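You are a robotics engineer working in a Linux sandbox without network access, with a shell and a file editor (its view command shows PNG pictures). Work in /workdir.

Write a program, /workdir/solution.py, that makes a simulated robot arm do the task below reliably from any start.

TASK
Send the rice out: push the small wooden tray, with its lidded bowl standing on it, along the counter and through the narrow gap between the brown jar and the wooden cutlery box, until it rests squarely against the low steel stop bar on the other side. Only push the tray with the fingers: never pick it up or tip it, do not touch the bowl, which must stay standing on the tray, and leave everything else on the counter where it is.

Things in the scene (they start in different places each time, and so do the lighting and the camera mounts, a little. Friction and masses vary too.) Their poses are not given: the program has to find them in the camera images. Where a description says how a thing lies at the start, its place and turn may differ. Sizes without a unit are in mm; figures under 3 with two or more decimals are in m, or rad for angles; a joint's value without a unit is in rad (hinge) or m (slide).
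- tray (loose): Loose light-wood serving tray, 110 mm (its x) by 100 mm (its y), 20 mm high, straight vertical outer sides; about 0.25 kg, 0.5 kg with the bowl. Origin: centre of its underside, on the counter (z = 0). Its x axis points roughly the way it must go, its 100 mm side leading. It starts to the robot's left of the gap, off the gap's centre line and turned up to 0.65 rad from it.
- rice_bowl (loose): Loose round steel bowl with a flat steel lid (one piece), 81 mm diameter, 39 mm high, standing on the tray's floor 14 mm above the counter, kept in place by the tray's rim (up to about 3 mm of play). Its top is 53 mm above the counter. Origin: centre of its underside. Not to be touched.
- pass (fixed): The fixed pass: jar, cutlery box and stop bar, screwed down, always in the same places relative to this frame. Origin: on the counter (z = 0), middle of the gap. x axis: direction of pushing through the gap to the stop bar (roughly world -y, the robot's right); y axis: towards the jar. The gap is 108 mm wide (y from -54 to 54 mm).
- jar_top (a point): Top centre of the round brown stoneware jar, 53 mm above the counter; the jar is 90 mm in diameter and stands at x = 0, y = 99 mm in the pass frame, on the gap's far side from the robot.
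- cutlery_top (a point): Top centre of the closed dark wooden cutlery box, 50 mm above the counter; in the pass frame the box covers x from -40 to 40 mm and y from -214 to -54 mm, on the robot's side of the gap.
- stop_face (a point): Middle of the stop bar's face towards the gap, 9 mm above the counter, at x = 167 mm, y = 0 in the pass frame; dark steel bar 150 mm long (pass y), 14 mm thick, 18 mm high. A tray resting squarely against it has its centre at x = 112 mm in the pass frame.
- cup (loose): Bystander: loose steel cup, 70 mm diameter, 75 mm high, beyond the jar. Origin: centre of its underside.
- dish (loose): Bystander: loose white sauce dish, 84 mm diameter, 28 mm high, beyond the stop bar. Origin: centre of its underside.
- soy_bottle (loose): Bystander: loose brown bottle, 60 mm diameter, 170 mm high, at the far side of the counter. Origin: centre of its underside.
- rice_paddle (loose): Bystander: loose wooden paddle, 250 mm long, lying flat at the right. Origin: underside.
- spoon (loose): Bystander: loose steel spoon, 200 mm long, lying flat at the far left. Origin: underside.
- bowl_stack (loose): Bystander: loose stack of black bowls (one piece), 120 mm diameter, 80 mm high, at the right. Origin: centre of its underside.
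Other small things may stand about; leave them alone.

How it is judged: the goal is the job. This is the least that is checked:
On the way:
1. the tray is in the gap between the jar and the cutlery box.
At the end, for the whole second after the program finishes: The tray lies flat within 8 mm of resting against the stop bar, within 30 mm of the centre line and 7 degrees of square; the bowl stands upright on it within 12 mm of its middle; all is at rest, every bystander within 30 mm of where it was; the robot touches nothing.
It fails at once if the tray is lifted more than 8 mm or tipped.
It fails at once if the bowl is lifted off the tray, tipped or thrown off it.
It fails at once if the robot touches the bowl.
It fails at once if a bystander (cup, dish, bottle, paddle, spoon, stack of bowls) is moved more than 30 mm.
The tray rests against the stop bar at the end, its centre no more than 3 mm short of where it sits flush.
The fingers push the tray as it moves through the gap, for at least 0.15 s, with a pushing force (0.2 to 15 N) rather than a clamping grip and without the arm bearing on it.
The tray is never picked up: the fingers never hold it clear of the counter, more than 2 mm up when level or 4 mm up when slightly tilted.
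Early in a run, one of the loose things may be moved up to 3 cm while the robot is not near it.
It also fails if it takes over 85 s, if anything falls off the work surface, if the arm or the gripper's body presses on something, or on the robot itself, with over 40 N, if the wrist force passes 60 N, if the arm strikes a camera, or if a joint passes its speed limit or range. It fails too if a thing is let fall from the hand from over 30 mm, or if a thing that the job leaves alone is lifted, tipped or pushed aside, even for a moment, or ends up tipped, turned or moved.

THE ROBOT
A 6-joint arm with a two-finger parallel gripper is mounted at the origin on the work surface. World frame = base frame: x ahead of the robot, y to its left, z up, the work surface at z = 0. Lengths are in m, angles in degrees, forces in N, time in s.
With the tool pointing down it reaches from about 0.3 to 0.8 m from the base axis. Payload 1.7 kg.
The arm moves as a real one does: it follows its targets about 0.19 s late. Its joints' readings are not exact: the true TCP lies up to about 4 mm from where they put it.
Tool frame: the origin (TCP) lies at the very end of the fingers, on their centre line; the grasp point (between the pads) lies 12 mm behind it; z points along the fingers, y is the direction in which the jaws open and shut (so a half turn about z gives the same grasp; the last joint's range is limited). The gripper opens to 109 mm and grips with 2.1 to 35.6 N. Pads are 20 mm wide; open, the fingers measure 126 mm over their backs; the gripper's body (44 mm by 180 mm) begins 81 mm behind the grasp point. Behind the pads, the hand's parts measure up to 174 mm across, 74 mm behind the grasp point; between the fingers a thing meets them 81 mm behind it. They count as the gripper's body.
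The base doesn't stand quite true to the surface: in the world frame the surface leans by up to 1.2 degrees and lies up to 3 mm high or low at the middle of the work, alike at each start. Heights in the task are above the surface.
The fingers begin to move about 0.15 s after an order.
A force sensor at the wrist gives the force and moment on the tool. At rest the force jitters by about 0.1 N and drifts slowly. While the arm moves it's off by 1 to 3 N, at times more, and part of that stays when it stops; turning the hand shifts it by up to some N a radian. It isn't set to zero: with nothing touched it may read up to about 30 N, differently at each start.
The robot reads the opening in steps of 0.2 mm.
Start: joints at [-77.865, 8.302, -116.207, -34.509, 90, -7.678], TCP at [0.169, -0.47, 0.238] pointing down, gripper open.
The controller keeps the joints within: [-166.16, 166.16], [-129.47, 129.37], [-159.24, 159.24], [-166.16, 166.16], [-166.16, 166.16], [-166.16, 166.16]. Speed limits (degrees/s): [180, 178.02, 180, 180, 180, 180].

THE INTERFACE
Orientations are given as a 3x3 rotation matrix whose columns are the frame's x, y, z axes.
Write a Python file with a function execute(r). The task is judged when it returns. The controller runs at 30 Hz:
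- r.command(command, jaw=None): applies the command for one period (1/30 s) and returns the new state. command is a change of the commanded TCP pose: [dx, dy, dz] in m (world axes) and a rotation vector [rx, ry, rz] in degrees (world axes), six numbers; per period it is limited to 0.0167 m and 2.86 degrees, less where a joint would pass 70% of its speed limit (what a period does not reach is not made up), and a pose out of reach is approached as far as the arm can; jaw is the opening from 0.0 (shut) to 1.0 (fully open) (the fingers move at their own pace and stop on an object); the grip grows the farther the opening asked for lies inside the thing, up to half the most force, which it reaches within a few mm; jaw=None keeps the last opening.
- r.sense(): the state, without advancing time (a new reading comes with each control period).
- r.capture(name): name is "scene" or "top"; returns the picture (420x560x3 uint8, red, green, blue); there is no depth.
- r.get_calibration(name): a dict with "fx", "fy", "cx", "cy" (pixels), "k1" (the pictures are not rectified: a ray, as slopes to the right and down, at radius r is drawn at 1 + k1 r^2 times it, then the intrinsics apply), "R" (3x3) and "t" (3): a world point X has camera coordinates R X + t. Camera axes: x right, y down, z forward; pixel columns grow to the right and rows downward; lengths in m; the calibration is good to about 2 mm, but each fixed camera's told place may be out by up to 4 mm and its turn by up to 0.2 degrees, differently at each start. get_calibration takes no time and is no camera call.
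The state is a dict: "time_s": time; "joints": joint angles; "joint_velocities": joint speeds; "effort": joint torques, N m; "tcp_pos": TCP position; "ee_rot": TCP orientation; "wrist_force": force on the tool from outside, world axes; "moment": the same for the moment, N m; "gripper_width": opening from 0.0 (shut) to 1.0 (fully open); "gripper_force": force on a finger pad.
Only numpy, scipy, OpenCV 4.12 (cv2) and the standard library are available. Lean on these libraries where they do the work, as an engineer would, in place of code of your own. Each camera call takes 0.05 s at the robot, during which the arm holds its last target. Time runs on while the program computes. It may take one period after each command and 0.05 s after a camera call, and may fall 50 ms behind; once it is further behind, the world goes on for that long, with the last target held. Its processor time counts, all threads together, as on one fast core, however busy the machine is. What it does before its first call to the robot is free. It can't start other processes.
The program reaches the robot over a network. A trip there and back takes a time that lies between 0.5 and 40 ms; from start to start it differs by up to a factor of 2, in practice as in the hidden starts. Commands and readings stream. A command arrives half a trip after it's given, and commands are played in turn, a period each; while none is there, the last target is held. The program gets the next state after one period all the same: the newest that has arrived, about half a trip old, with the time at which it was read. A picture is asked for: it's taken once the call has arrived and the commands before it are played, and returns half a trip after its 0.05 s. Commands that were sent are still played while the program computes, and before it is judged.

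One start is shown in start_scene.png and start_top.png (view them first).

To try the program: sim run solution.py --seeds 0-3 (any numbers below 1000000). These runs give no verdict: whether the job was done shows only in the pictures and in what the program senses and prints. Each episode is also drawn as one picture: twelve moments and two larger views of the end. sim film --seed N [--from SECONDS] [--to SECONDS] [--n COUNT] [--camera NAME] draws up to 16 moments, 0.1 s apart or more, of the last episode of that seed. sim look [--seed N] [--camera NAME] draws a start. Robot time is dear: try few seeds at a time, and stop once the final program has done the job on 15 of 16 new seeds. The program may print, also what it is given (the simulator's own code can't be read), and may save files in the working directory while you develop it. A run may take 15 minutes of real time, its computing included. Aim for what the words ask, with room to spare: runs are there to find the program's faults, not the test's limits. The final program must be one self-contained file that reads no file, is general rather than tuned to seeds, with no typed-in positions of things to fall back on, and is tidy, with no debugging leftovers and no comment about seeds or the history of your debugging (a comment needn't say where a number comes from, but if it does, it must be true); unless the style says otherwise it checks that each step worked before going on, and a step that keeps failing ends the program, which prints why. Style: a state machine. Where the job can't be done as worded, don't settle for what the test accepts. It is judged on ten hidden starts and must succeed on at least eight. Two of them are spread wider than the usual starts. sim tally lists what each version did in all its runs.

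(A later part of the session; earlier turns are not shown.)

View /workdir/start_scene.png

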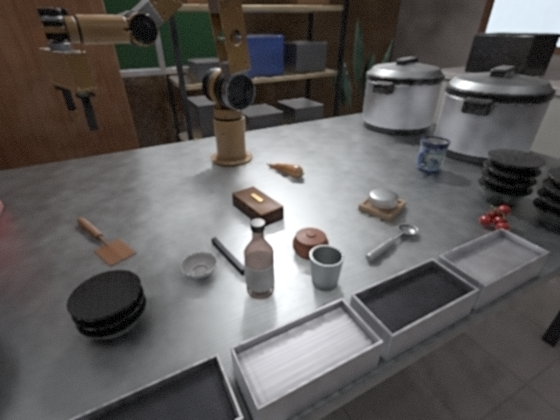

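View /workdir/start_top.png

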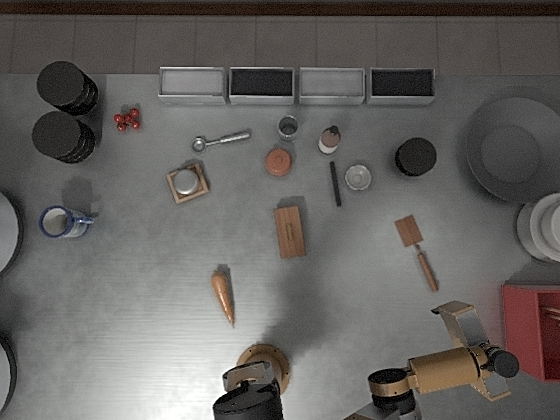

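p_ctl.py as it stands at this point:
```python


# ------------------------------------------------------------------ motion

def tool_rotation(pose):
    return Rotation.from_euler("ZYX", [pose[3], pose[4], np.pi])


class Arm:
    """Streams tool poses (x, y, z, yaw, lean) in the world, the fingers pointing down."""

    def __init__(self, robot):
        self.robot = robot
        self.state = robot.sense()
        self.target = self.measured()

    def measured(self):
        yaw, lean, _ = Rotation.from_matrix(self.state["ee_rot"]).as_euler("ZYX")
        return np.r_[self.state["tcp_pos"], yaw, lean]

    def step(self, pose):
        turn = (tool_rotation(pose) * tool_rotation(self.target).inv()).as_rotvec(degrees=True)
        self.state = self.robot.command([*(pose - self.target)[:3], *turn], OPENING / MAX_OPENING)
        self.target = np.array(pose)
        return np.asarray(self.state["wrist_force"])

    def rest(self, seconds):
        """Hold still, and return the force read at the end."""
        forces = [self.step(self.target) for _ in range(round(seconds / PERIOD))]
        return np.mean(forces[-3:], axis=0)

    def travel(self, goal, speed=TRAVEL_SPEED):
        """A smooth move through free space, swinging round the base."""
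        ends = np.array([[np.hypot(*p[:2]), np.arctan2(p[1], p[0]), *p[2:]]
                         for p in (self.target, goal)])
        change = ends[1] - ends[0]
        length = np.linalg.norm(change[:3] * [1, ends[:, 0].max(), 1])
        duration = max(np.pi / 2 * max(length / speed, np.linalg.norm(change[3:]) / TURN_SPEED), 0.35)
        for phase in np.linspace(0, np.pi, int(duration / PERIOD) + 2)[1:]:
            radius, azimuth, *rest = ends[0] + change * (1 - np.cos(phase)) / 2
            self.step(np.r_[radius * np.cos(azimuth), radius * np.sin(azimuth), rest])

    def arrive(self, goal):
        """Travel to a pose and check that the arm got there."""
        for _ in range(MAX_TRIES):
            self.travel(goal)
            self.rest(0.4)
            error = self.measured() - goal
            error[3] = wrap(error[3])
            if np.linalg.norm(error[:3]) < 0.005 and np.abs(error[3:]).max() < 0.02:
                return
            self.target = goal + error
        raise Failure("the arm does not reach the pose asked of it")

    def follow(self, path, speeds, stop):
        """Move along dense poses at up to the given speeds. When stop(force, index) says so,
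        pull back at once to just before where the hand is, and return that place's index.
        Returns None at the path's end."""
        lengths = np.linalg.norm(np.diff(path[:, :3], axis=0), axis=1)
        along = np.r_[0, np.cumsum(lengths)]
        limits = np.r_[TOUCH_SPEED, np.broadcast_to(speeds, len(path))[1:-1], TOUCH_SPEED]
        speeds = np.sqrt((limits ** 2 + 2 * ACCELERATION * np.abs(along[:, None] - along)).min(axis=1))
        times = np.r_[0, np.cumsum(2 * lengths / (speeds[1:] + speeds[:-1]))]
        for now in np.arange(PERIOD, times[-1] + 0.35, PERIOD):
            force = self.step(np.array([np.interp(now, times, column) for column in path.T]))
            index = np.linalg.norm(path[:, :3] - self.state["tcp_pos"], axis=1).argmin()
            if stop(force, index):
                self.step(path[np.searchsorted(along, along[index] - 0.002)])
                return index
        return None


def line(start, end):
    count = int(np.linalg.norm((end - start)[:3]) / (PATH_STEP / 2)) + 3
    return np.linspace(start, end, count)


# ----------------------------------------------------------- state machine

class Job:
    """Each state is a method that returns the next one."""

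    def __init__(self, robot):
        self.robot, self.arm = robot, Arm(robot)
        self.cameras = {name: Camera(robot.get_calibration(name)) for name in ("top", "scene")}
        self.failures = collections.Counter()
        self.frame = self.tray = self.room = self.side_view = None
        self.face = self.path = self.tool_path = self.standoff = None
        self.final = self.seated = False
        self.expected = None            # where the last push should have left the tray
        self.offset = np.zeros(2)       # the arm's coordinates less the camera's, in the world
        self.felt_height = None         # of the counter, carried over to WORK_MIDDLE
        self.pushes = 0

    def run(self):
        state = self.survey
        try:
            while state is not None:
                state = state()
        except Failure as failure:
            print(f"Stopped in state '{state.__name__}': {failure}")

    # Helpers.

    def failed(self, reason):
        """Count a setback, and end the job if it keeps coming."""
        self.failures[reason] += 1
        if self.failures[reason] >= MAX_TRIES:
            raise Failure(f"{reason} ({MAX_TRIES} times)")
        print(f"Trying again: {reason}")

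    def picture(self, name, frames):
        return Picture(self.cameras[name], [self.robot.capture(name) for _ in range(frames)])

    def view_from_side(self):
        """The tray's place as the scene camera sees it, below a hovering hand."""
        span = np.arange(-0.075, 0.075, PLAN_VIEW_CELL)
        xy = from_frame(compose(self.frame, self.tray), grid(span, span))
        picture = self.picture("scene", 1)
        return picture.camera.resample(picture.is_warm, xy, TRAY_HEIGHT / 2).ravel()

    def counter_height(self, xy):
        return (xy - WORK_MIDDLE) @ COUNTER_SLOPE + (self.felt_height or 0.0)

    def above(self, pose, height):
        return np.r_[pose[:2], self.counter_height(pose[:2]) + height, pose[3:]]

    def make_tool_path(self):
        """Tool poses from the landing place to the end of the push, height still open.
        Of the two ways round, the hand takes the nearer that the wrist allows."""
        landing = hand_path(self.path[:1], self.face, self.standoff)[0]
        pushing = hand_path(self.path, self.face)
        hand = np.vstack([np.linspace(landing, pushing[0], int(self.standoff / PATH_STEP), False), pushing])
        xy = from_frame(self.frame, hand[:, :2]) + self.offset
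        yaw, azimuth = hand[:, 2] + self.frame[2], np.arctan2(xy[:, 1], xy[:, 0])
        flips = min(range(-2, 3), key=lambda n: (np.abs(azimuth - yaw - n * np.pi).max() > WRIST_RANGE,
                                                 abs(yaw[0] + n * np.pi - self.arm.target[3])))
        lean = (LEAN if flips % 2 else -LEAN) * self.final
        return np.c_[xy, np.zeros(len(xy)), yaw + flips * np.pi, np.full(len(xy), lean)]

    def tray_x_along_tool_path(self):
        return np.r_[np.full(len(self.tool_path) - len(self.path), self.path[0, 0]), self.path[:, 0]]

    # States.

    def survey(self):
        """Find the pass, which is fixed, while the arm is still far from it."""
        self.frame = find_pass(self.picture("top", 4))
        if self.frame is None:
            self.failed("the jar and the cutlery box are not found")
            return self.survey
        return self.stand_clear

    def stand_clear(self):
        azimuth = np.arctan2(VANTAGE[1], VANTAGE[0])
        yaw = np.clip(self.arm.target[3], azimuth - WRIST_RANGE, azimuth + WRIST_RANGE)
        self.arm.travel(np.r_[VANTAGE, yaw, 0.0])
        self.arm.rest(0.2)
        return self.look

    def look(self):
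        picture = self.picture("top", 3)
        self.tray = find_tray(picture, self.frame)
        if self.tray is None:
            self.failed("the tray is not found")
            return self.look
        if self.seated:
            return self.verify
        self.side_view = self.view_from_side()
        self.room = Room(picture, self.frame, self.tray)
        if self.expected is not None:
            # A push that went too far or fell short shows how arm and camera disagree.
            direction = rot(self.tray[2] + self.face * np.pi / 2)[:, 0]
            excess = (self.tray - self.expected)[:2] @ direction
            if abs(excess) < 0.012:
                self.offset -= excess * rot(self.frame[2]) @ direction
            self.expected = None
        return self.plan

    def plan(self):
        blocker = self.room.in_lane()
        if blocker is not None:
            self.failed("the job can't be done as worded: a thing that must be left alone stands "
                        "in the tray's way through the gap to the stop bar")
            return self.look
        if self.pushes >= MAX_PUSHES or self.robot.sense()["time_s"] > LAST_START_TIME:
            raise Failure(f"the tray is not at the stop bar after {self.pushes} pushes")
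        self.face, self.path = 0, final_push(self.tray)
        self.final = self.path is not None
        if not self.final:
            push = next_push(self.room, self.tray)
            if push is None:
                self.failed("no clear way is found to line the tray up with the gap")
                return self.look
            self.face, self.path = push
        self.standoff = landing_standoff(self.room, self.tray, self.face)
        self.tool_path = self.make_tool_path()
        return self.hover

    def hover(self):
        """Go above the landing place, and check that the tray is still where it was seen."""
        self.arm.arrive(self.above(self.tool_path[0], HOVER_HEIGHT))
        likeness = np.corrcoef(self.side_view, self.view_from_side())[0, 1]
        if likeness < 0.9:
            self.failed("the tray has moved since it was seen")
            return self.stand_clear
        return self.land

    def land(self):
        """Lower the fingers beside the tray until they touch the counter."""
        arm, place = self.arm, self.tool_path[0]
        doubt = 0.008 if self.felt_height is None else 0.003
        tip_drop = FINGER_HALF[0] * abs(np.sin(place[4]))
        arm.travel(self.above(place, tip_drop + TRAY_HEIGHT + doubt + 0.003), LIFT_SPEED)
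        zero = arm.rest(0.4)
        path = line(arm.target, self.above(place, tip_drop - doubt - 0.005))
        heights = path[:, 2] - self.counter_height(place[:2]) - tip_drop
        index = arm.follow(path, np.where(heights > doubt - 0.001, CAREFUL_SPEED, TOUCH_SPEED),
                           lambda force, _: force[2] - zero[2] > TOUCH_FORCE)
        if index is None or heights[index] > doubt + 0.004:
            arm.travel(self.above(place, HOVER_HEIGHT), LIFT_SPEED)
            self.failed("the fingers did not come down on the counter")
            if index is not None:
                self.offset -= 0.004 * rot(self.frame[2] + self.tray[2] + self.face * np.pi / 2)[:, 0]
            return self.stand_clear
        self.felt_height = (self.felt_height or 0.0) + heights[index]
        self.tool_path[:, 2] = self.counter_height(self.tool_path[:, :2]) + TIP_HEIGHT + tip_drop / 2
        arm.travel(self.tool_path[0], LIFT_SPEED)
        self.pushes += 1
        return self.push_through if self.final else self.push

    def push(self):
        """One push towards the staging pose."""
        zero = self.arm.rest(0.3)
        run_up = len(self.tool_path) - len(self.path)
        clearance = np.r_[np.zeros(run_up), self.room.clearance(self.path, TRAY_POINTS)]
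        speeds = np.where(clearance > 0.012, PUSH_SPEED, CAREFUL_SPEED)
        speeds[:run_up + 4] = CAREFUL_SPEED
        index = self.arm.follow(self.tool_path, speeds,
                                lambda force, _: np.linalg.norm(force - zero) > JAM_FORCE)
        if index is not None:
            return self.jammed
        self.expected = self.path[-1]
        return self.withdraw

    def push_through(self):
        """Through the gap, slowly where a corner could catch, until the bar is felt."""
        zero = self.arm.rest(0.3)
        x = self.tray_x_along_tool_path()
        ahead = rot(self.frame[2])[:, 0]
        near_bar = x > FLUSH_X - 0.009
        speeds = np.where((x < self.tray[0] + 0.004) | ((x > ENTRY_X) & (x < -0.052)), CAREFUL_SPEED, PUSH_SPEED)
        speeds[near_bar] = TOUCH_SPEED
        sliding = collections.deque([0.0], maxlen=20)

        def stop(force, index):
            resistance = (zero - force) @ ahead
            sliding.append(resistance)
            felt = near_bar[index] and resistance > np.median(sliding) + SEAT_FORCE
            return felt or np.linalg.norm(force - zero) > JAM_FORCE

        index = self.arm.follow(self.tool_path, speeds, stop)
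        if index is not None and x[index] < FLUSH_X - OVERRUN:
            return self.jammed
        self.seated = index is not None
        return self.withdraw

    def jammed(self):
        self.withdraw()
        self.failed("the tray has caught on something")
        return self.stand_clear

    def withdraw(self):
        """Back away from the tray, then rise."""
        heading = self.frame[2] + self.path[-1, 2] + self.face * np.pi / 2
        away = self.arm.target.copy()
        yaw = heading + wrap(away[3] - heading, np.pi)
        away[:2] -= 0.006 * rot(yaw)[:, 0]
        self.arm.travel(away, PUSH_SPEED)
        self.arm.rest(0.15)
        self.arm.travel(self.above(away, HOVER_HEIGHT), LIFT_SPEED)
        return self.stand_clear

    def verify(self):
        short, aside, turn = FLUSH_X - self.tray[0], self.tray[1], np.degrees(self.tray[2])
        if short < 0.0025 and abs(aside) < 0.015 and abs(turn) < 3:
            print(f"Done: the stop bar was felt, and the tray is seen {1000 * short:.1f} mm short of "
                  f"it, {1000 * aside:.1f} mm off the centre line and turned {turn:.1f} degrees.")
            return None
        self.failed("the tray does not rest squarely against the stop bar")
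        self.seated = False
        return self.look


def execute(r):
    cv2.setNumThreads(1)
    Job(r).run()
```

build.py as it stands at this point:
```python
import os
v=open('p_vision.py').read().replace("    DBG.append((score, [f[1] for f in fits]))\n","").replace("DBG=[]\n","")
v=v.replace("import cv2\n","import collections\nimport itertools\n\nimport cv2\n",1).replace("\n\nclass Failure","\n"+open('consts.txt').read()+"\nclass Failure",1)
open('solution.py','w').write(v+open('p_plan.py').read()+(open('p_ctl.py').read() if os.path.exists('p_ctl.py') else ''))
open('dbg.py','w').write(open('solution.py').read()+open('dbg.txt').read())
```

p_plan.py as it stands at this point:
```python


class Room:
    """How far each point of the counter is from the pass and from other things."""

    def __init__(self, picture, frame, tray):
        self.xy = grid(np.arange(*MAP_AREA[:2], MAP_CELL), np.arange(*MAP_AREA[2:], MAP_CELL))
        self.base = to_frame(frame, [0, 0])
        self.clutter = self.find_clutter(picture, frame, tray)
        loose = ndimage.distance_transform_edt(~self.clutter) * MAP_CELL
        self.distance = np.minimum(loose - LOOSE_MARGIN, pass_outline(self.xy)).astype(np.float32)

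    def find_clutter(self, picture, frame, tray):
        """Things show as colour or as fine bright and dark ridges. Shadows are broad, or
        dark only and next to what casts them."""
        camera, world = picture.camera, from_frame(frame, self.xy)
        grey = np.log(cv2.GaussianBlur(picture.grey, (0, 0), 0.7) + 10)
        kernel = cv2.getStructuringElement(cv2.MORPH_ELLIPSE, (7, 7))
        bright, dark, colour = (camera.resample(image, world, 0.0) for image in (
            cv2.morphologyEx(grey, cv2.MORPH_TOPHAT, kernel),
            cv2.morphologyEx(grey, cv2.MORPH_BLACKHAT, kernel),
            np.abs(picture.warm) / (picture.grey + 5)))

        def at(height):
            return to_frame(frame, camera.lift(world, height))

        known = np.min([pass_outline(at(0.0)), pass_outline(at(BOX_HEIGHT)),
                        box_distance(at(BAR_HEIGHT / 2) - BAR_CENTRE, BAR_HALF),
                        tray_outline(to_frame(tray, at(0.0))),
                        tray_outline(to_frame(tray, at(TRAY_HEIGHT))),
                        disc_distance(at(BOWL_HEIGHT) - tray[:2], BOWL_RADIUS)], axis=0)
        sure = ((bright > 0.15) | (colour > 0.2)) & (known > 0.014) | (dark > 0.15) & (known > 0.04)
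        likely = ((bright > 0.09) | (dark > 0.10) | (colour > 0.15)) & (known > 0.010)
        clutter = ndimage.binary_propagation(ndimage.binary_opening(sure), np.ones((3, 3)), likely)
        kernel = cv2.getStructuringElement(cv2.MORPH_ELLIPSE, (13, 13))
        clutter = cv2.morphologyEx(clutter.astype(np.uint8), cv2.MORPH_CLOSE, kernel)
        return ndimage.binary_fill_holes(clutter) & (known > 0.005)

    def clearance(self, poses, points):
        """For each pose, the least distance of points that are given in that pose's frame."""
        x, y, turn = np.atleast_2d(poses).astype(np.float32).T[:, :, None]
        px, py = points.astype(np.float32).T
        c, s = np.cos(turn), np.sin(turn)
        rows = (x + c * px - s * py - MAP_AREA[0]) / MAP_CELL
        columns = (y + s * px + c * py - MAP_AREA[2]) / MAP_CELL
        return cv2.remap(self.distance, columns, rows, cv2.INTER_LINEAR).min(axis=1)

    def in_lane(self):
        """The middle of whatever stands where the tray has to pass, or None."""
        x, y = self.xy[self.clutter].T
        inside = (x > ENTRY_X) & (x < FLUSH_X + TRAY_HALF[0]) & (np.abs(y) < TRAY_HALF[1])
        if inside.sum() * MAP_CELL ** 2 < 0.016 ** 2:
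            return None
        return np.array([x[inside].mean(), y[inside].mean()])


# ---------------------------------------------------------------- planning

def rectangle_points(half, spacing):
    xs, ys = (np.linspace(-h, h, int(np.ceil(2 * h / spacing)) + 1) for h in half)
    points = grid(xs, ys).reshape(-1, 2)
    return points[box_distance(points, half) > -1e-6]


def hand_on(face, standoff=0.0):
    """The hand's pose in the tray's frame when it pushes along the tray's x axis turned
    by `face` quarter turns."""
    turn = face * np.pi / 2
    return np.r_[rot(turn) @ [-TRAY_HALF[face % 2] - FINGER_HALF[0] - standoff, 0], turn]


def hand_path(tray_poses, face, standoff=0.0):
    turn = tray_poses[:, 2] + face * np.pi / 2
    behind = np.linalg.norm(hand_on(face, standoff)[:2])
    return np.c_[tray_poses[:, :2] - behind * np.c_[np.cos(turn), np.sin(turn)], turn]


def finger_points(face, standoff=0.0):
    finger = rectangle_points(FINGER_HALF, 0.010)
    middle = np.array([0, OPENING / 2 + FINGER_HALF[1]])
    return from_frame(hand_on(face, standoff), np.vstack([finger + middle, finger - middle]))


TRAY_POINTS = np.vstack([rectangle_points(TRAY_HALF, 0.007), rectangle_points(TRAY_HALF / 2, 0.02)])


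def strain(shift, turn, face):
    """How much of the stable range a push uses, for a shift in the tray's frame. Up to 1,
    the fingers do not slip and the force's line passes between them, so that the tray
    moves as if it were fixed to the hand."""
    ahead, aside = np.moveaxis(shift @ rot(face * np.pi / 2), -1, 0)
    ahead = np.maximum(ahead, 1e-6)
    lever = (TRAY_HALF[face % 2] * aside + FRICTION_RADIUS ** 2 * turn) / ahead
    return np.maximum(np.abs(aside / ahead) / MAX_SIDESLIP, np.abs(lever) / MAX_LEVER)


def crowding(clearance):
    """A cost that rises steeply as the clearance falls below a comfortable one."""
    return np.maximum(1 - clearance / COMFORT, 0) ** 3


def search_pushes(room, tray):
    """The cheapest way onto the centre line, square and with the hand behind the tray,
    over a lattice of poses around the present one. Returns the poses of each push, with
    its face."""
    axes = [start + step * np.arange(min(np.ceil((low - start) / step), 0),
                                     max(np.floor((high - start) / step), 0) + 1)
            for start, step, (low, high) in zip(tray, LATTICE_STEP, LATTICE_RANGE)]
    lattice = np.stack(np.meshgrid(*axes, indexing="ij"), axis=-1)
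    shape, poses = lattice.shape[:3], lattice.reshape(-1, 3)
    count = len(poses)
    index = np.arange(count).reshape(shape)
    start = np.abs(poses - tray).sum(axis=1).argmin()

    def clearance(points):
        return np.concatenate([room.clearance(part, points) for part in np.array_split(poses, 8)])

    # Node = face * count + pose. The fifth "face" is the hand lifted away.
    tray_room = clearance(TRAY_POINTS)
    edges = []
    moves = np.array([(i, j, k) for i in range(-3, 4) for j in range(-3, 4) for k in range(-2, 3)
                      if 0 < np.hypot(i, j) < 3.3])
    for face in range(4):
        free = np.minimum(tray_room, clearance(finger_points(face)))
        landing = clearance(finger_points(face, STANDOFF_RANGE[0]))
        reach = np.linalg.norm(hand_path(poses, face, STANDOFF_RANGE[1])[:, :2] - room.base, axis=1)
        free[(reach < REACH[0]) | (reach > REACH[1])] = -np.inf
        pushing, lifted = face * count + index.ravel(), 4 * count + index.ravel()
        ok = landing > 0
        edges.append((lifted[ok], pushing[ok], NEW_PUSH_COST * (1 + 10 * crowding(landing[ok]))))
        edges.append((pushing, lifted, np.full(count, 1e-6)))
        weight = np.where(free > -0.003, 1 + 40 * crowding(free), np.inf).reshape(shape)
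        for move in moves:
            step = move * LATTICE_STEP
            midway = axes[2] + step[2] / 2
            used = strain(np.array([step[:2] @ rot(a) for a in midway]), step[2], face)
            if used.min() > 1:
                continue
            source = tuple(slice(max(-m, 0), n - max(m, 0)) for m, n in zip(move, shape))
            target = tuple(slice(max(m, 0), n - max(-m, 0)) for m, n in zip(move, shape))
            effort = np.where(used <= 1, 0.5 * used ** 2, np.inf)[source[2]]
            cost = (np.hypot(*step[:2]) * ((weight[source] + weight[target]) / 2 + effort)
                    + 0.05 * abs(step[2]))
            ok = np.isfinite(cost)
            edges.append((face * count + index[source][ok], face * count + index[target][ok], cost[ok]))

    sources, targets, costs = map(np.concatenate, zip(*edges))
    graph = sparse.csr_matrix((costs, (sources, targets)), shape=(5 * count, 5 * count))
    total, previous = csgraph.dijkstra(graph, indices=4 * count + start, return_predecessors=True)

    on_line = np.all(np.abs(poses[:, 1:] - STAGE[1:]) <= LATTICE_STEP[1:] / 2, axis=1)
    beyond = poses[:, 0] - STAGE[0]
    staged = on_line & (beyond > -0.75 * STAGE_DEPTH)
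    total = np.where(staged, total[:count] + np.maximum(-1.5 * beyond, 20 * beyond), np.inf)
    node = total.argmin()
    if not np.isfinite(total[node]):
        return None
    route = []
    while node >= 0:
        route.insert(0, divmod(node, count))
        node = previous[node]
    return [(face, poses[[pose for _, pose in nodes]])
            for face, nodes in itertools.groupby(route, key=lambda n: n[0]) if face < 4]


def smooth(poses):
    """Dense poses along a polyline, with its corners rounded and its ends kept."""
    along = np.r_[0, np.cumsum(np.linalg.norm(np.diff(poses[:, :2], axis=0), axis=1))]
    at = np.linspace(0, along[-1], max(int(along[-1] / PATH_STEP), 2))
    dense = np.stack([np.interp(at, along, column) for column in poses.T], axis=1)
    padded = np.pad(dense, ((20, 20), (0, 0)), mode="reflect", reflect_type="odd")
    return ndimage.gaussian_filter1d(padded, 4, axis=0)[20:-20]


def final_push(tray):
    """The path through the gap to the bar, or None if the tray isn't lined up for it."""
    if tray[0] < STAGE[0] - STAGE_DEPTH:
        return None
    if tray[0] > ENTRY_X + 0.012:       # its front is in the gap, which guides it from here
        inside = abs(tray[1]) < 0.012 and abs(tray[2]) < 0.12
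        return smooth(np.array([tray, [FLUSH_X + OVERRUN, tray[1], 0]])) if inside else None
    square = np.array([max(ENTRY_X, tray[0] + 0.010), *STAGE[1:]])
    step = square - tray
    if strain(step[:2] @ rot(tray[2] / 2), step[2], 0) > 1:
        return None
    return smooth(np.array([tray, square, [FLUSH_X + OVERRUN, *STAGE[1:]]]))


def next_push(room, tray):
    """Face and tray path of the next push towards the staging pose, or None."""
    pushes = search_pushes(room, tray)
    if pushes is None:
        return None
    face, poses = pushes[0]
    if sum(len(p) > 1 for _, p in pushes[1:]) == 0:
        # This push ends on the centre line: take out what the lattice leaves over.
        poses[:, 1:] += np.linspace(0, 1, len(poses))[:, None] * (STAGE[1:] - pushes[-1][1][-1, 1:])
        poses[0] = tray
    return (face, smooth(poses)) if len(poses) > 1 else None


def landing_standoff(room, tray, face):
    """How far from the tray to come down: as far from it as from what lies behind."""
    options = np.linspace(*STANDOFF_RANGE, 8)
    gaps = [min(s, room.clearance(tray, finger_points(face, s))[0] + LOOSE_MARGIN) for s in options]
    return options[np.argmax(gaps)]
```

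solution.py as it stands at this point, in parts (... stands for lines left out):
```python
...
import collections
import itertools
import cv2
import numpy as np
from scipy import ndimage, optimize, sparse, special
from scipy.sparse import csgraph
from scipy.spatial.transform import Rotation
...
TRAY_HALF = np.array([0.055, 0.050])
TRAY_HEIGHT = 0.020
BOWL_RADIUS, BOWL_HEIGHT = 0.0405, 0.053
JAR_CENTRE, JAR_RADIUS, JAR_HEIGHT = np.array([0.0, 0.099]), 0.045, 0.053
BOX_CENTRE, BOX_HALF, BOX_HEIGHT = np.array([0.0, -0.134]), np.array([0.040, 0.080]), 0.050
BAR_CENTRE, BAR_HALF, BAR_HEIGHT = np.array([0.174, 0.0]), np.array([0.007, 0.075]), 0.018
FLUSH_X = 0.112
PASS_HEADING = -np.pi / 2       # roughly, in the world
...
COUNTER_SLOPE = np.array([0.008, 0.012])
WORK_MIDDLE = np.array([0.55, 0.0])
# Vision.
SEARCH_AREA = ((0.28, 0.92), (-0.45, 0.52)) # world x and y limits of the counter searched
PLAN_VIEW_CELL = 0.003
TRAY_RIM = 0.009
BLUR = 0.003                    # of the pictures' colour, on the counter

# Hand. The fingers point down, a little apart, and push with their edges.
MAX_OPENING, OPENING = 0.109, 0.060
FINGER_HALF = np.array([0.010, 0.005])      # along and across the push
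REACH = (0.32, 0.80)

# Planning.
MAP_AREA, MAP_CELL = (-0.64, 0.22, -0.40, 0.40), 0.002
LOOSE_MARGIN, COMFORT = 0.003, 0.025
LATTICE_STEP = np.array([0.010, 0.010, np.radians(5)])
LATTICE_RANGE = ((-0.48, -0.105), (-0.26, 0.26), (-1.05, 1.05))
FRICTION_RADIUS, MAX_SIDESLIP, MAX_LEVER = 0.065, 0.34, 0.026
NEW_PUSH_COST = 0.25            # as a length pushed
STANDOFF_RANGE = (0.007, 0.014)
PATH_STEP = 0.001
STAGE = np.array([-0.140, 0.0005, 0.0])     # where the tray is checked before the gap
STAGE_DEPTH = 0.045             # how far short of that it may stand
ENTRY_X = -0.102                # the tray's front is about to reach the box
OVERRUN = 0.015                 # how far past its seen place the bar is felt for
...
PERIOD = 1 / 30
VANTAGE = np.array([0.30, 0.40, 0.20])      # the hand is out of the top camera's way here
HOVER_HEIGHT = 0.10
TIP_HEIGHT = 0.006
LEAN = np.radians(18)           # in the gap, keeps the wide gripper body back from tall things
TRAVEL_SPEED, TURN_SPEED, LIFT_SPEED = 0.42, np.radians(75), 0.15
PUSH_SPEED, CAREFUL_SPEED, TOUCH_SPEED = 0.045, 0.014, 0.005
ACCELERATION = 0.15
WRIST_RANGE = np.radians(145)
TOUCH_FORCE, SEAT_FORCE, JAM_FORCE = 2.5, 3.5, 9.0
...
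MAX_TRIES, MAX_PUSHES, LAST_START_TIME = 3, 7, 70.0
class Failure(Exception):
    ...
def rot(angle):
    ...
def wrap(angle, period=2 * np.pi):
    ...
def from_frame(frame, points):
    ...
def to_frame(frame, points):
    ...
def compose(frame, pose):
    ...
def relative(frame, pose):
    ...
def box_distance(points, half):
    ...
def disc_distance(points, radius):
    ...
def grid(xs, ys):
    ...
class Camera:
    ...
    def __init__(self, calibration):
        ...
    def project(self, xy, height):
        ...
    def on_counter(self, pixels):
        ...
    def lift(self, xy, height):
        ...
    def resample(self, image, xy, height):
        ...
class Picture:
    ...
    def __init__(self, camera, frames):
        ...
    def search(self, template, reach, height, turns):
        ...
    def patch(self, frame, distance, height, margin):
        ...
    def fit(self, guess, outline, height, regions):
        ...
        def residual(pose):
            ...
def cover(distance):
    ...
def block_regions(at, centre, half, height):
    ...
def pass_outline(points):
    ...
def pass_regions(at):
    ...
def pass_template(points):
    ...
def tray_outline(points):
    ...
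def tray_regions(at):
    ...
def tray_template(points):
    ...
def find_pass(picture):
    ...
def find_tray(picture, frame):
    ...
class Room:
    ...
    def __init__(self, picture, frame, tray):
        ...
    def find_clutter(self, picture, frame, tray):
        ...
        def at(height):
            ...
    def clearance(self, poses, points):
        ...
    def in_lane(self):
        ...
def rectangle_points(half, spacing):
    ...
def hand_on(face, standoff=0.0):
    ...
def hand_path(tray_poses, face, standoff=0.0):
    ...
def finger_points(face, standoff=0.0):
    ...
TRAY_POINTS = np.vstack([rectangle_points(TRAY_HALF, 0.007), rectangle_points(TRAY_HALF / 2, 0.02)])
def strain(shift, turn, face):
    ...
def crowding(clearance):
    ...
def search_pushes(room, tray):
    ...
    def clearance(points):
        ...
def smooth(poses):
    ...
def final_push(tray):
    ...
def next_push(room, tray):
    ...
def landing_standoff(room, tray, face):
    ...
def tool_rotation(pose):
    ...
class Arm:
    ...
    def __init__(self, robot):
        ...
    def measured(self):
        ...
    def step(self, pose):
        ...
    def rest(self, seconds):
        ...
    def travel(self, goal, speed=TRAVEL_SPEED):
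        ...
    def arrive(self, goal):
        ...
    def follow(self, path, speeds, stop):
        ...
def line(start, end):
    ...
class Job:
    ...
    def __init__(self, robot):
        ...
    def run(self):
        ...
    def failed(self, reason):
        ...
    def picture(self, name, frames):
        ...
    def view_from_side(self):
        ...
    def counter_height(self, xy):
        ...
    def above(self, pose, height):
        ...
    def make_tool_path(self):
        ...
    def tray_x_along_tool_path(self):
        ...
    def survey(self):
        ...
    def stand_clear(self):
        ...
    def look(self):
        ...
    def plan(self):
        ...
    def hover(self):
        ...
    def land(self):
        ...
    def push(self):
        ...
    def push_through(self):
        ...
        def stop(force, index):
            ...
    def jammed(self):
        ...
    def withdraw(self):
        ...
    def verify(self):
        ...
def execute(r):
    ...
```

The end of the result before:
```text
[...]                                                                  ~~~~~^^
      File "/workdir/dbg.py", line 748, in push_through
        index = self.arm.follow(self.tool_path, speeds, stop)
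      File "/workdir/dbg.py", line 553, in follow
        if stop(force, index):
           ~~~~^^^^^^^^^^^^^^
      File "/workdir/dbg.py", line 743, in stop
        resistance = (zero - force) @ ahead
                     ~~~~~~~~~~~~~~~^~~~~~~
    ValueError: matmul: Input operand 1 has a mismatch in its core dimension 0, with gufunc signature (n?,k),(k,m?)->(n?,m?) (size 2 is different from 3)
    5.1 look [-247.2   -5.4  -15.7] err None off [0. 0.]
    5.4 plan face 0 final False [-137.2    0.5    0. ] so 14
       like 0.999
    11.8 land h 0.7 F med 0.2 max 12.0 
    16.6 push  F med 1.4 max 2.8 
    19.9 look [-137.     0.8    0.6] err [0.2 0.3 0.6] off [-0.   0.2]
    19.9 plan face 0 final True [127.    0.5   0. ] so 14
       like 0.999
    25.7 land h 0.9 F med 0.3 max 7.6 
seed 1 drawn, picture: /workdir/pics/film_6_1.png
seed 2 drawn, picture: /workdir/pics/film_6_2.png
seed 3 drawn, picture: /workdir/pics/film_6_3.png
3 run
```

```bash
cd /workdir; ls data; sim film --seed 1 --from 11 --to 16 --n 8 --camera scene
```

View /workdir/pics/film_6_1.png

```text
c00_-90204.pkl
c01_-69826.pkl
e1.pkl
picture: /workdir/pics/part_0_1.png
```

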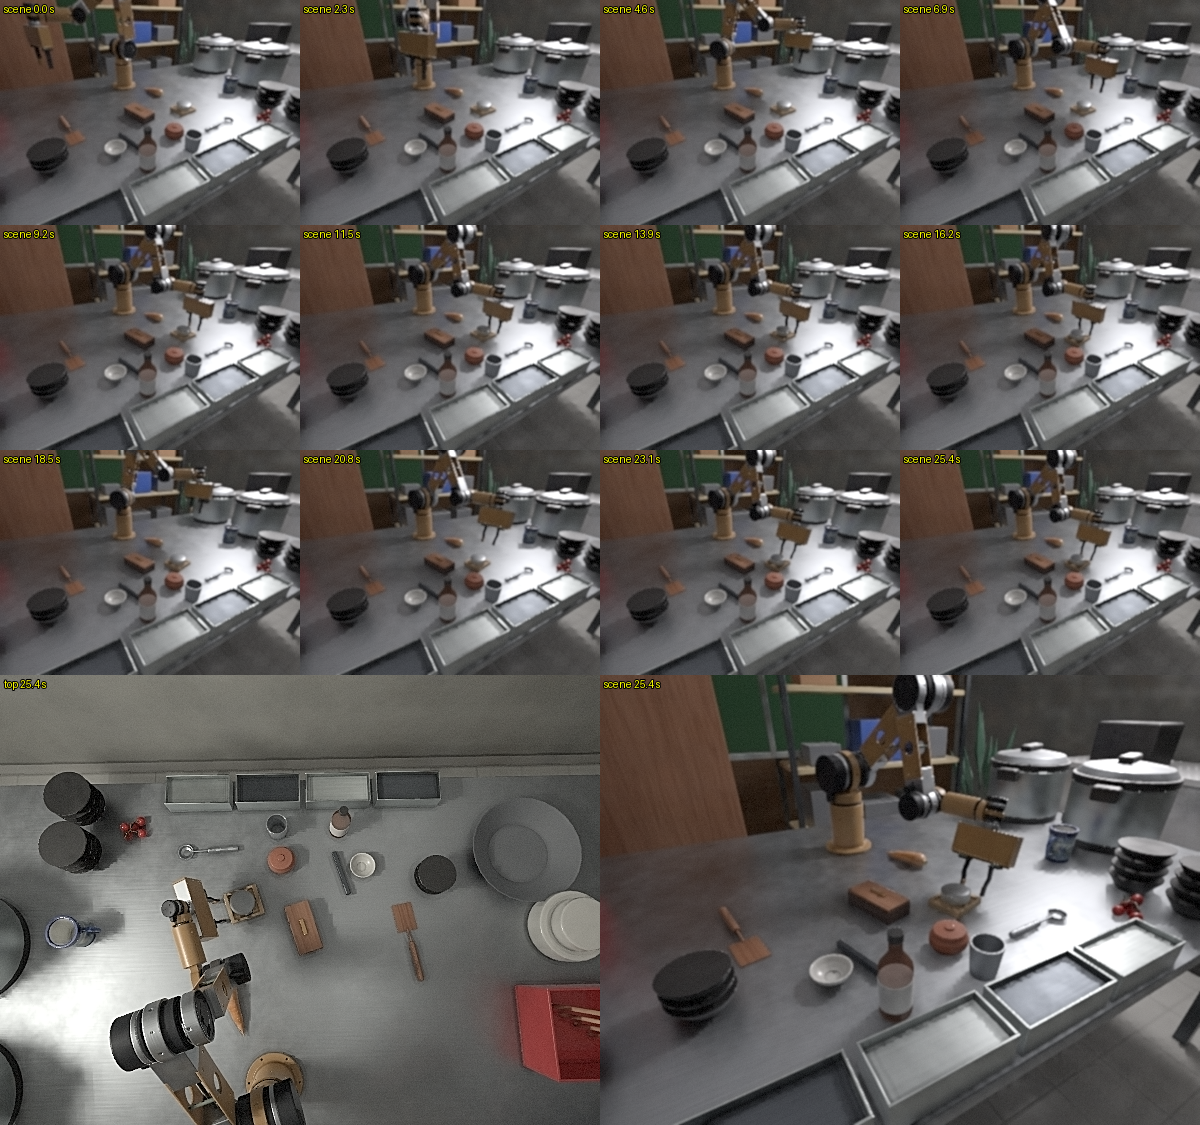

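```bash
cd /workdir; python - <<'E'
p=open('p_ctl.py').read()
p=p.replace("(zero - force) @ ahead","(zero - force)[:2] @ ahead")
p=p.replace('''        near_bar = x > FLUSH_X - 0.009
        speeds = np.where((x < self.tray[0] + 0.004) | ((x > ENTRY_X) & (x < -0.052)), CAREFUL_SPEED, PUSH_SPEED)
''','''        near_bar = x > FLUSH_X - 0.012
        entering = (x > ENTRY_X - 0.005) & (x < -0.050)
        careful = (x < self.tray[0] + 0.004) | entering | (x > FLUSH_X - 0.020)
        speeds = np.where(careful, CAREFUL_SPEED, PUSH_SPEED)
''')
p=p.replace("OPENING / MAX_OPENING)","self.opening / MAX_OPENING)").replace("        self.target = self.measured()\n","        self.target = self.measured()\n        self.opening = OPENING\n")
p=p.replace("        self.arm.arrive(self","        self.arm.opening = GAP_OPENING if self.final else OPENING\n        self.arm.arrive(self")
open('p_ctl.py','w').write(p)
c=open('consts.txt').read().replace("MAX_OPENING, OPENING = 0.109, 0.060","MAX_OPENING, OPENING, GAP_OPENING = 0.109, 0.060, 0.050");open('consts.txt','w').write(c)
p=open('p_plan.py').read().replace("step[2], 0) > 1:","step[2], 0) > 0.7:");open('p_plan.py','w').write(p)
E
python build.py; sim run dbg.py --seeds 1; sim run dbg.py --seeds 5;  sim run dbg.py --seeds 77
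```

```text
seed 1: ran (44.51 s, 1.19 s of it while the program computed)
  peaks (forces smoothed over 0.04 s; joint_speed as a share of its limit): {'wrist_N': 11.48, 'joint_speed': 0.27}
  printed:
    5.2 look [-219.6   -1.8  -11.5] err None off [0. 0.]
    5.6 plan face 0 final False [-149.6    0.5    0. ] so 14
       like 0.999
    12.0 land h 1.2 F med 0.9 max 12.6 
    15.5 push  F med 0.5 max 2.9 
    19.1 look [-158.2    2.2    0.8] err [-8.6  1.7  0.8] off [ 2.7 -8.2]
    19.1 plan face 0 final True [127.    0.5   0. ] so 14
       like 0.997
    25.1 land h 0.6 F med 0.3 max 8.4 
    38.6 push_through  F med 1.5 max 6.6 x 113.8
    43.1 look [112.    1.7   0.3] err None off [ 2.7 -8.2]
    Done: the stop bar was felt, and the tray is seen -0.0 mm short of it, 1.7 mm off the centre line and turned 0.3 degrees.
    r_587476 [587.5 -51.  -72.8]
seed 1 drawn, picture: /workdir/pics/film_7_1.png
1 run
seed 5: ran (46.22 s, 1.08 s of it while the program computed)
  peaks (forces smoothed over 0.04 s; joint_speed as a share of its limit): {'wrist_N': 20.28, 'joint_speed': 0.57}
  printed:
    5.1 look [-150.9 -143.3   -0.5] err None off [0. 0.]
    5.5 plan face 1 final False [-150.9   -3.3   -0.5] so 14
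       like 0.998
    12.1 land h 1.2 F med 0.5 max 21.5 
    17.3 push  F med 1.2 max 2.3 
    20.8 look [-151.8   -3.5    0.2] err [-0.9 -0.2  0.7] off [ 0.2 -0. ]
    20.8 plan face 0 final True [127.    0.5   0. ] so 14
       like 0.992
    27.3 land h 0.9 F med 0.4 max 7.2 
    40.8 push_through  F med 1.2 max 5.6 x 114.3
    44.9 look [111.1   1.5  -0.2] err None off [ 0.2 -0. ]
    Done: the stop bar was felt, and the tray is seen 0.9 mm short of it, 1.5 mm off the centre line and turned -0.2 degrees.
    r_544590 [544.6   4.1 -93.5]
seed 5 drawn, picture: /workdir/pics/film_8_5.png
1 run
seed 77: ran (63.03 s, 1.66 s of it while the program computed)
  peaks (forces smoothed over 0.04 s; joint_speed as a share of its limit): {'wrist_N': 18.43, 'joint_speed': 0.55}
  printed:
    5.2 look [-304.6 -217.6  -23. ] err None off [0. 0.]
    5.6 plan face 1 final False [-204.6    2.4   -3. ] so 14
       like 0.992
    11.9 land h 1.2 F med 0.3 max 19.4 
    19.4 push  F med 1.9 max 3.2 
    23.2 look [-206.1    3.7   -2.3] err [-1.5  1.4  0.7] off [-1.3  0.1]
    23.4 plan face 0 final False [-146.1    0.5    0. ] so 14
       like 0.998
    29.9 land h 0.9 F med 0.5 max 11.5 
    33.2 push  F med 0.6 max 2.0 
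    37.3 look [-149.4    1.5    1.1] err [-3.2  1.   1.1] off [-1.4 -3.1]
    37.3 plan face 0 final True [127.    0.5   0. ] so 14
       like 0.998
    43.8 land h 0.8 F med 0.9 max 7.8 
    56.8 push_through  F med 1.7 max 5.5 x 112.1
    61.6 look [111.5   2.5   0.7] err None off [-1.4 -3.1]
    Done: the stop bar was felt, and the tray is seen 0.5 mm short of it, 2.5 mm off the centre line and turned 0.7 degrees.
    r_607421 [ 607.4 -114.3  -92.4]
seed 77 drawn, picture: /workdir/pics/film_9_77.png
1 run
```

View /workdir/pics/film_9_77.png

```bash
cd /workdir; cat > lg.py <<'E'
import pickle,sys
from solution import *
np.set_printoptions(precision=1,suppress=True,linewidth=200)
log,ims,F,cal=pickle.load(open(f'data/{sys.argv[1]}.pkl','rb'))
last=None
for i,l in enumerate(log):
    n=l[0];a=np.array(l[1:]);
    if n!=last: print('--',n,round(a[0],1)); f0=np.array(log[min(i+8,len(log)-1)][10:13]);last=n
    if n in sys.argv[2:] and i%8==0:
        print('%.1f'%a[0],to_frame(F,a[1:3])*1e3,'%.1f'%(a[3]*1e3),'e',to_frame(F,a[6:8])*1e3-to_frame(F,a[1:3])*1e3,'%.1f'%((a[8]-a[3])*1e3),'F',(a[9:11]-f0[:2])@rot(F[2]),'%.1f'%(a[11]-f0[2]),'yaw %.2f %.2f'%(np.degrees(wrap(a[4]-F[2],np.pi)),np.degrees(wrap(np.radians(a[12]-a[17])-F[2],np.pi))))
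E
python lg.py r_607421 push push_through
```

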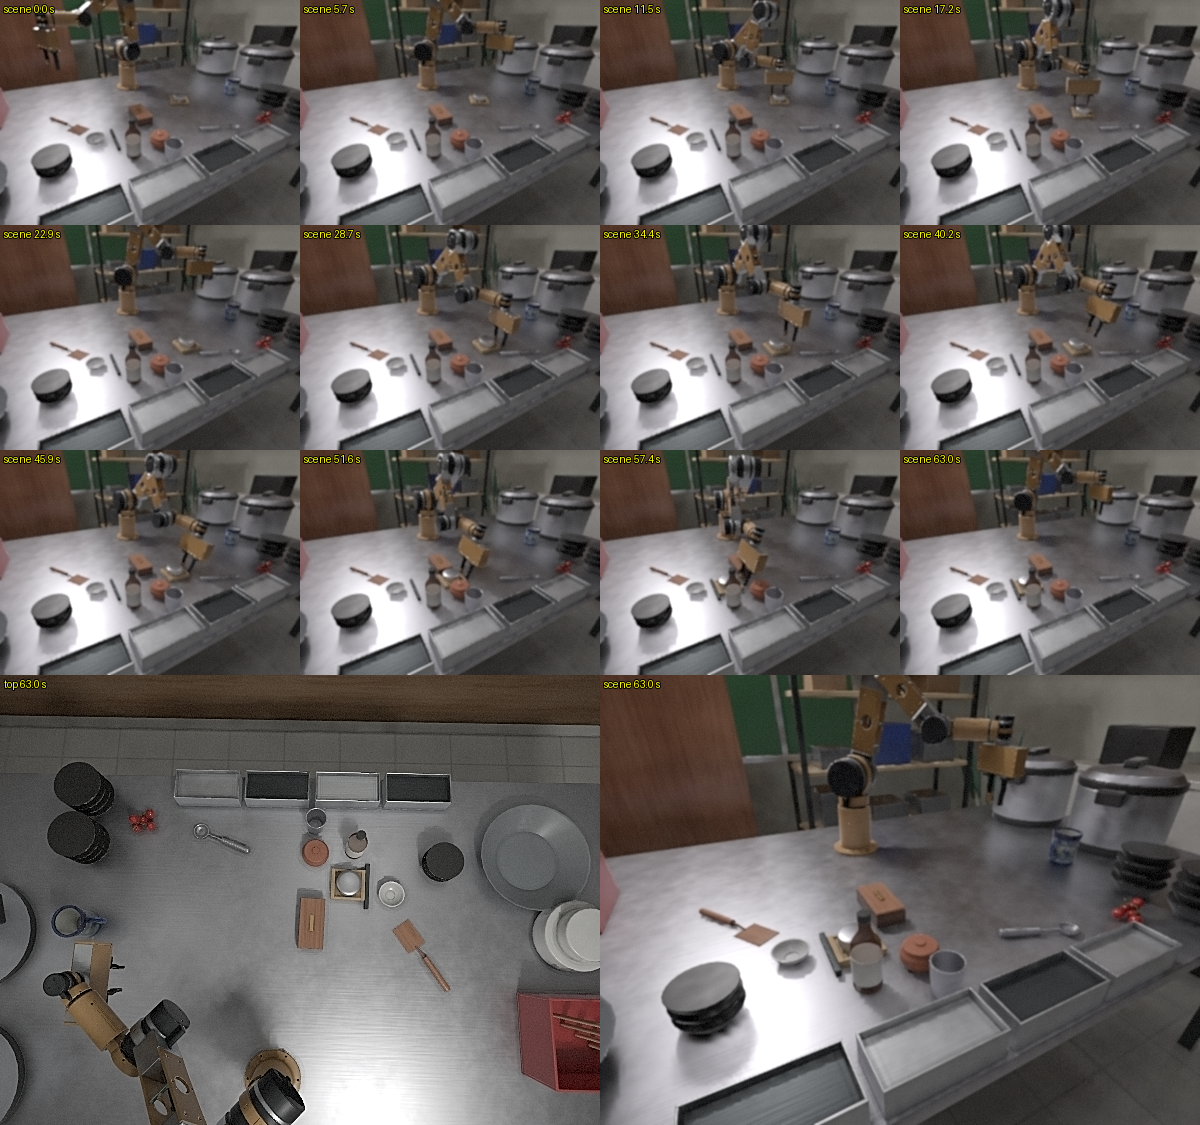

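```text
-- stand_clear 0.4
-- hover 5.7
-- land 7.1
-- push 11.9
11.9 [-333.5 -285.7] 8.2 e [-0.4  1.8] -0.9 F [ 0.  -0.1] 0.2 yaw 67.00 67.02
12.2 [-333.5 -285.7] 8.2 e [0.1 0.8] 1.0 F [0. 0.] 0.0 yaw 67.00 67.02
12.4 [-332.3 -282.7] 8.2 e [-0.3 -2.5] 0.6 F [-0.  -0.3] 0.2 yaw 67.00 66.93
12.7 [-330.8 -279.3] 8.3 e [ 0.2 -4. ] 0.3 F [ 0.1 -0.5] 0.3 yaw 67.00 66.94
13.0 [-329.4 -275.9] 8.3 e [-0.5 -2.8] 0.7 F [ 0.1 -0.2] 0.3 yaw 67.00 66.98
13.2 [-327.9 -272.4] 8.3 e [-0.6 -2.5] 0.8 F [ 0.1 -0.4] -0.1 yaw 67.00 67.00
13.5 [-326.  -268.6] 8.3 e [-1.  -3.1] 0.8 F [ 0.  -1.7] 1.2 yaw 67.00 67.00
13.8 [-321.1 -258.9] 8.3 e [-3.3 -7.3] 0.8 F [-0.7 -2. ] 1.1 yaw 67.00 67.03
14.0 [-315.7 -248.2] 8.3 e [-3.5 -7.9] 0.8 F [-0.6 -1.3] -0.2 yaw 67.00 66.99
14.3 [-310.4 -237.4] 8.3 e [-3.5 -7.9] 0.8 F [-1.  -1.2] -0.1 yaw 67.00 67.00
14.6 [-305.  -226.7] 8.3 e [-3.6 -7.9] 0.8 F [-0.9 -1.2] 0.1 yaw 67.00 67.00
14.8 [-299.6 -216. ] 8.3 e [-3.6 -7.9] 0.8 F [-0.6 -1.6] -0.2 yaw 67.00 67.00
15.1 [-294.3 -205.2] 8.4 e [-3.6 -7.9] 0.8 F [-0.9 -1.6] 0.2 yaw 67.00 67.00
15.4 [-288.9 -194.5] 8.4 e [-3.6 -7.9] 0.8 F [-0.7 -1.5] 0.1 yaw 67.00 67.00
15.6 [-283.5 -183.8] 8.4 e [-3.6 -7.9] 0.8 F [-0.7 -1.8] 0.4 yaw 67.00 67.00
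15.9 [-278.2 -173. ] 8.4 e [-3.5 -7.9] 0.8 F [-0.6 -1.2] -0.9 yaw 67.00 67.00
16.2 [-272.8 -162.3] 8.4 e [-3.6 -7.7] 1.3 F [-0.3 -1.4] -1.3 yaw 67.00 67.00
16.4 [-267.4 -151.6] 8.4 e [-3.7 -7.2] 2.2 F [-0.6 -1.2] -1.2 yaw 67.00 67.00
16.7 [-262.1 -140.8] 8.4 e [-3.8 -7.1] 2.0 F [-0.1 -1.8] 1.7 yaw 67.01 67.01
17.0 [-256.  -130.5] 8.4 e [-4.2 -7.4] 1.0 F [-0.8 -1.8] 1.7 yaw 67.79 67.10
17.2 [-248.5 -121.2] 8.4 e [-5.2 -6.9] 0.9 F [-0.9 -2.1] 1.5 yaw 70.23 68.47
17.5 [-241.5 -111.4] 8.4 e [-4.6 -7.3] 0.8 F [-0.7 -1.9] 2.0 yaw 72.55 70.85
17.8 [-235.9 -100.8] 8.4 e [-3.8 -7.8] 0.8 F [-0.5 -1.6] 1.5 yaw 74.44 73.01
18.0 [-230.2  -90.2] 8.4 e [-3.8 -7.8] 0.8 F [-0.5 -2.3] 2.2 yaw 76.33 74.91
18.3 [-223.8  -80.1] 8.4 e [-4.5 -7.4] 0.8 F [-0.2 -1.5] 2.5 yaw 79.16 77.00
18.6 [-216.8  -70.4] 8.4 e [-4.7 -7.2] 0.8 F [-0.2 -2.1] 1.8 yaw 82.59 80.05
18.8 [-210.1  -60.8] 8.4 e [-4.5 -6.9] 0.8 F [-0.8 -2.3] 1.8 yaw 85.88 83.45
19.1 [-207.8  -57.5] 8.4 e [-0.9 -2. ] 0.8 F [-0.5 -2.3] 1.8 yaw 87.00 86.21
19.4 [-207.8  -57.5] 8.4 e [ 0.4 -0.1] 0.8 F [-0.1 -2. ] 1.7 yaw 87.00 86.95
-- withdraw 19.4
-- stand_clear 20.9
-- hover 23.4
-- land 25.8
-- push 30.0
30.0 [-285.1    5.6] 9.6 e [0.3 1. ] -1.6 F [ 0.  -0.5] -0.0 yaw -2.32 -2.32
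30.2 [-284.8    5.6] 9.6 e [-0.1  1.4] 1.5 F [-0.1 -0. ] -0.0 yaw -2.32 -2.32
30.5 [-281.4    5.5] 9.5 e [-2.4  0.5] 1.0 F [-0.3 -0.2] 0.1 yaw -2.32 -2.40
30.8 [-277.7    5.3] 9.5 e [-2.2 -0.5] 0.2 F [-0.2 -0.2] -0.0 yaw -2.32 -2.37
31.1 [-273.9    5.2] 9.5 e [-2.2 -0.3] 0.3 F [-0.3 -0.1] -0.0 yaw -2.32 -2.34
31.3 [-270.2    5. ] 9.4 e [-2.3  0.1] 0.7 F [-0.3 -0.2] 0.2 yaw -2.28 -2.32
31.6 [-265.5    4.5] 9.3 e [-3.3  0.4] 0.8 F [-0.2 -0.2] -0.1 yaw -2.10 -2.24
31.9 [-254.2    3.4] 9.2 e [-8.3  0.8] 0.9 F [-1.6 -0.3] -0.6 yaw -1.66 -1.94
32.1 [-242.3    2.2] 9.0 e [-8.4  1. ] 0.9 F [-1.4  0.2] -0.5 yaw -1.20 -1.55
32.4 [-230.3    1.1] 8.9 e [-8.5  1. ] 0.9 F [-1.6 -0.3] -0.4 yaw -0.74 -1.09
32.6 [-218.4   -0.1] 8.7 e [-8.5  1. ] 0.9 F [-1.3 -0.3] -0.5 yaw -0.28 -0.62
32.9 [-211.3   -0.8] 8.6 e [-4.2  0.5] 0.9 F [-1.2  0. ] -0.6 yaw -0.01 -0.21
33.2 [-211.2   -0.8] 8.6 e [0.1 0.1] 0.8 F [-1.3 -0.2] -0.8 yaw 0.00 -0.03
-- withdraw 33.3
-- stand_clear 34.8
-- hover 37.3
-- land 39.7
-- push_through 43.8
43.8 [-225.2   -1.3] 10.2 e [0.4 0.7] -2.1 F [-0.3 -0.1] -0.1 yaw 1.13 0.54
44.1 [-225.2   -1.3] 10.2 e [0.3 1.2] 1.3 F [0. 0.] 0.0 yaw 1.13 0.54
44.4 [-221.9   -1.2] 10.2 e [-2.4  0.8] 1.4 F [-0.3  0.2] 0.1 yaw 1.13 0.57
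44.6 [-218.2   -1.2] 10.1 e [-2.1 -1. ] -0.1 F [ 0. -0.] -0.2 yaw 1.13 0.56
44.9 [-214.5   -1.1] 10.1 e [-2.3 -0.3] 0.5 F [-0.4 -0.1] 0.1 yaw 1.13 0.57
45.2 [-210.7   -1. ] 10.1 e [-2.3 -0.1] 0.8 F [-0.2  0.1] -0.2 yaw 1.12 0.59
45.4 [-206.4   -1. ] 10.0 e [-3.1 -0. ] 0.8 F [-1.5 -0.3] 0.0 yaw 1.01 0.57
45.7 [-195.6   -0.9] 9.9 e [-8.  0.] 0.9 F [-1.2  0.7] -0.2 yaw 0.76 0.48
46.0 [-183.6   -0.8] 9.7 e [-8.4  0. ] 0.9 F [-1.3  0.1] -0.2 yaw 0.47 0.21
46.2 [-171.8   -0.8] 9.6 e [-8.2  0. ] 0.9 F [-1.6  0.3] -0.8 yaw 0.19 -0.04
46.5 [-166.4   -0.7] 9.5 e [-3.3  0.1] 0.8 F [-1.   0.1] -0.7 yaw 0.08 -0.26
46.8 [-162.7   -0.7] 9.5 e [-2.5  0.1] 0.8 F [-1.4  0.1] -0.6 yaw 0.03 -0.31
47.0 [-158.9   -0.7] 9.4 e [-2.4  0.1] 0.8 F [-1.2  0.1] -0.7 yaw 0.01 -0.34
47.3 [-155.2   -0.7] 9.4 e [-2.3  0.1] 0.8 F [-1.1  0.2] -0.6 yaw 0.00 -0.34
47.6 [-151.5   -0.7] 9.3 e [-2.3  0.1] 0.8 F [-1.4  0.2] -0.8 yaw 0.00 -0.33
47.8 [-147.7   -0.7] 9.3 e [-2.3  0.1] 0.9 F [-1.2  0.1] -1.0 yaw 0.00 -0.31
48.1 [-144.    -0.7] 9.2 e [-2.3  0.1] 1.0 F [-1.3  0.2] -1.2 yaw 0.00 -0.29
48.4 [-140.3   -0.7] 9.2 e [-2.3  0.2] 1.1 F [-1.2 -0.1] -1.1 yaw 0.00 -0.28
48.6 [-136.5   -0.7] 9.1 e [-2.3  0.2] 1.2 F [-1.1  0. ] -1.2 yaw 0.00 -0.26
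48.9 [-132.8   -0.7] 9.1 e [-2.3  0.3] 1.3 F [-1.1  0.1] -1.3 yaw 0.00 -0.24
49.2 [-129.1   -0.7] 9.1 e [-2.3  0.4] 1.5 F [-1.3  0.2] -1.0 yaw 0.00 -0.22
49.4 [-125.3   -0.7] 9.0 e [-2.4  0.4] 1.7 F [-1.3  0.2] -0.8 yaw 0.00 -0.20
49.7 [-121.6   -0.7] 9.0 e [-2.4  0.5] 1.9 F [-1.3  0.2] -1.2 yaw 0.00 -0.19
50.0 [-117.9   -0.7] 8.9 e [-2.4  0.7] 1.8 F [-1.8  0. ] 1.0 yaw 0.00 -0.17
50.2 [-114.1   -0.7] 8.9 e [-2.4  0.6] 1.4 F [-1.8  0.2] 1.9 yaw 0.00 -0.14
50.5 [-108.3   -0.7] 8.8 e [-4.4  0.2] 1.0 F [-1.8  0.2] 1.9 yaw 0.00 -0.13
50.8 [-96.4  -0.7] 8.6 e [-8.3  0.1] 1.0 F [-1.7  0.2] 1.8 yaw 0.00 -0.08
51.0 [-84.4  -0.7] 8.5 e [-8.4  0.1] 0.9 F [-2.   0.3] 1.7 yaw 0.00 -0.05
51.3 [-72.4  -0.7] 8.4 e [-8.5  0.1] 0.9 F [-2.5  0.4] 2.1 yaw 0.00 0.02
51.6 [-60.4  -0.7] 8.2 e [-8.5  0.1] 0.9 F [-2.1  0.1] 1.7 yaw 0.00 0.08
51.8 [-48.4  -0.7] 8.1 e [-8.4  0.1] 0.9 F [-1.7  0.4] 1.4 yaw 0.00 0.14
52.1 [-36.4  -0.7] 7.9 e [-8.3  0. ] 0.9 F [-1.3 -0.1] 1.3 yaw 0.00 0.20
52.4 [-24.4  -0.7] 7.8 e [-8.4  0. ] 0.9 F [-1.7  0.1] 0.9 yaw 0.00 0.25
52.6 [-12.4  -0.7] 7.6 e [-8.5 -0. ] 0.9 F [-2.1  0.1] 1.0 yaw 0.00 0.31
52.9 [-0.4 -0.7] 7.5 e [-8.6 -0.6] 0.6 F [-1.9  0.4] 1.5 yaw 0.00 0.37
53.2 [11.6 -0.7] 7.3 e [-8.7 -1.5] -0.2 F [-2.1 -0.2] 1.7 yaw 0.00 0.43
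53.4 [23.6 -0.7] 7.2 e [-8.6 -0.8] 0.0 F [-1.1  0.1] -1.0 yaw 0.00 0.47
53.7 [31.4 -0.7] 7.1 e [-4.8 -0.2] 0.6 F [-1.8  0.2] -1.0 yaw 0.00 0.51
54.0 [35.1 -0.7] 7.0 e [-2.5  0. ] 0.8 F [-1.4  0. ] -1.1 yaw 0.00 0.56
54.2 [38.6 -0.7] 7.0 e [-2.2  0.1] 0.9 F [-1.2  0.2] -1.4 yaw 0.00 0.59
54.5 [40.1 -0.7] 7.0 e [-0.7  0.1] 0.8 F [-1.1  0.1] -1.2 yaw 0.00 0.59
54.8 [41.5 -0.7] 6.9 e [-0.6  0.1] 0.8 F [-1.3  0.1] -1.4 yaw 0.00 0.60
55.0 [42.8 -0.7] 6.9 e [-0.5  0.1] 0.8 F [-1.1  0.2] -1.1 yaw 0.00 0.60
55.3 [44.1 -0.7] 6.9 e [-0.5  0.1] 0.8 F [-1.3  0.2] -1.1 yaw 0.00 0.61
55.6 [45.5 -0.7] 6.9 e [-0.5  0.1] 0.8 F [-1.3  0. ] -1.2 yaw 0.00 0.61
55.8 [46.8 -0.7] 6.9 e [-0.5  0.1] 0.8 F [-1.3 -0. ] -1.0 yaw 0.00 0.62
56.1 [48.1 -0.7] 6.9 e [-0.5  0.1] 0.8 F [-1.2 -0. ] -1.0 yaw 0.00 0.63
56.4 [49.5 -0.7] 6.9 e [-0.5  0.1] 0.8 F [-1.1  0.2] -1.2 yaw 0.00 0.63
56.6 [50.8 -0.7] 6.8 e [-0.8  0.2] 0.8 F [-2.8  0.3] -0.8 yaw 0.00 0.64
-- withdraw 56.8
-- stand_clear 58.3
```

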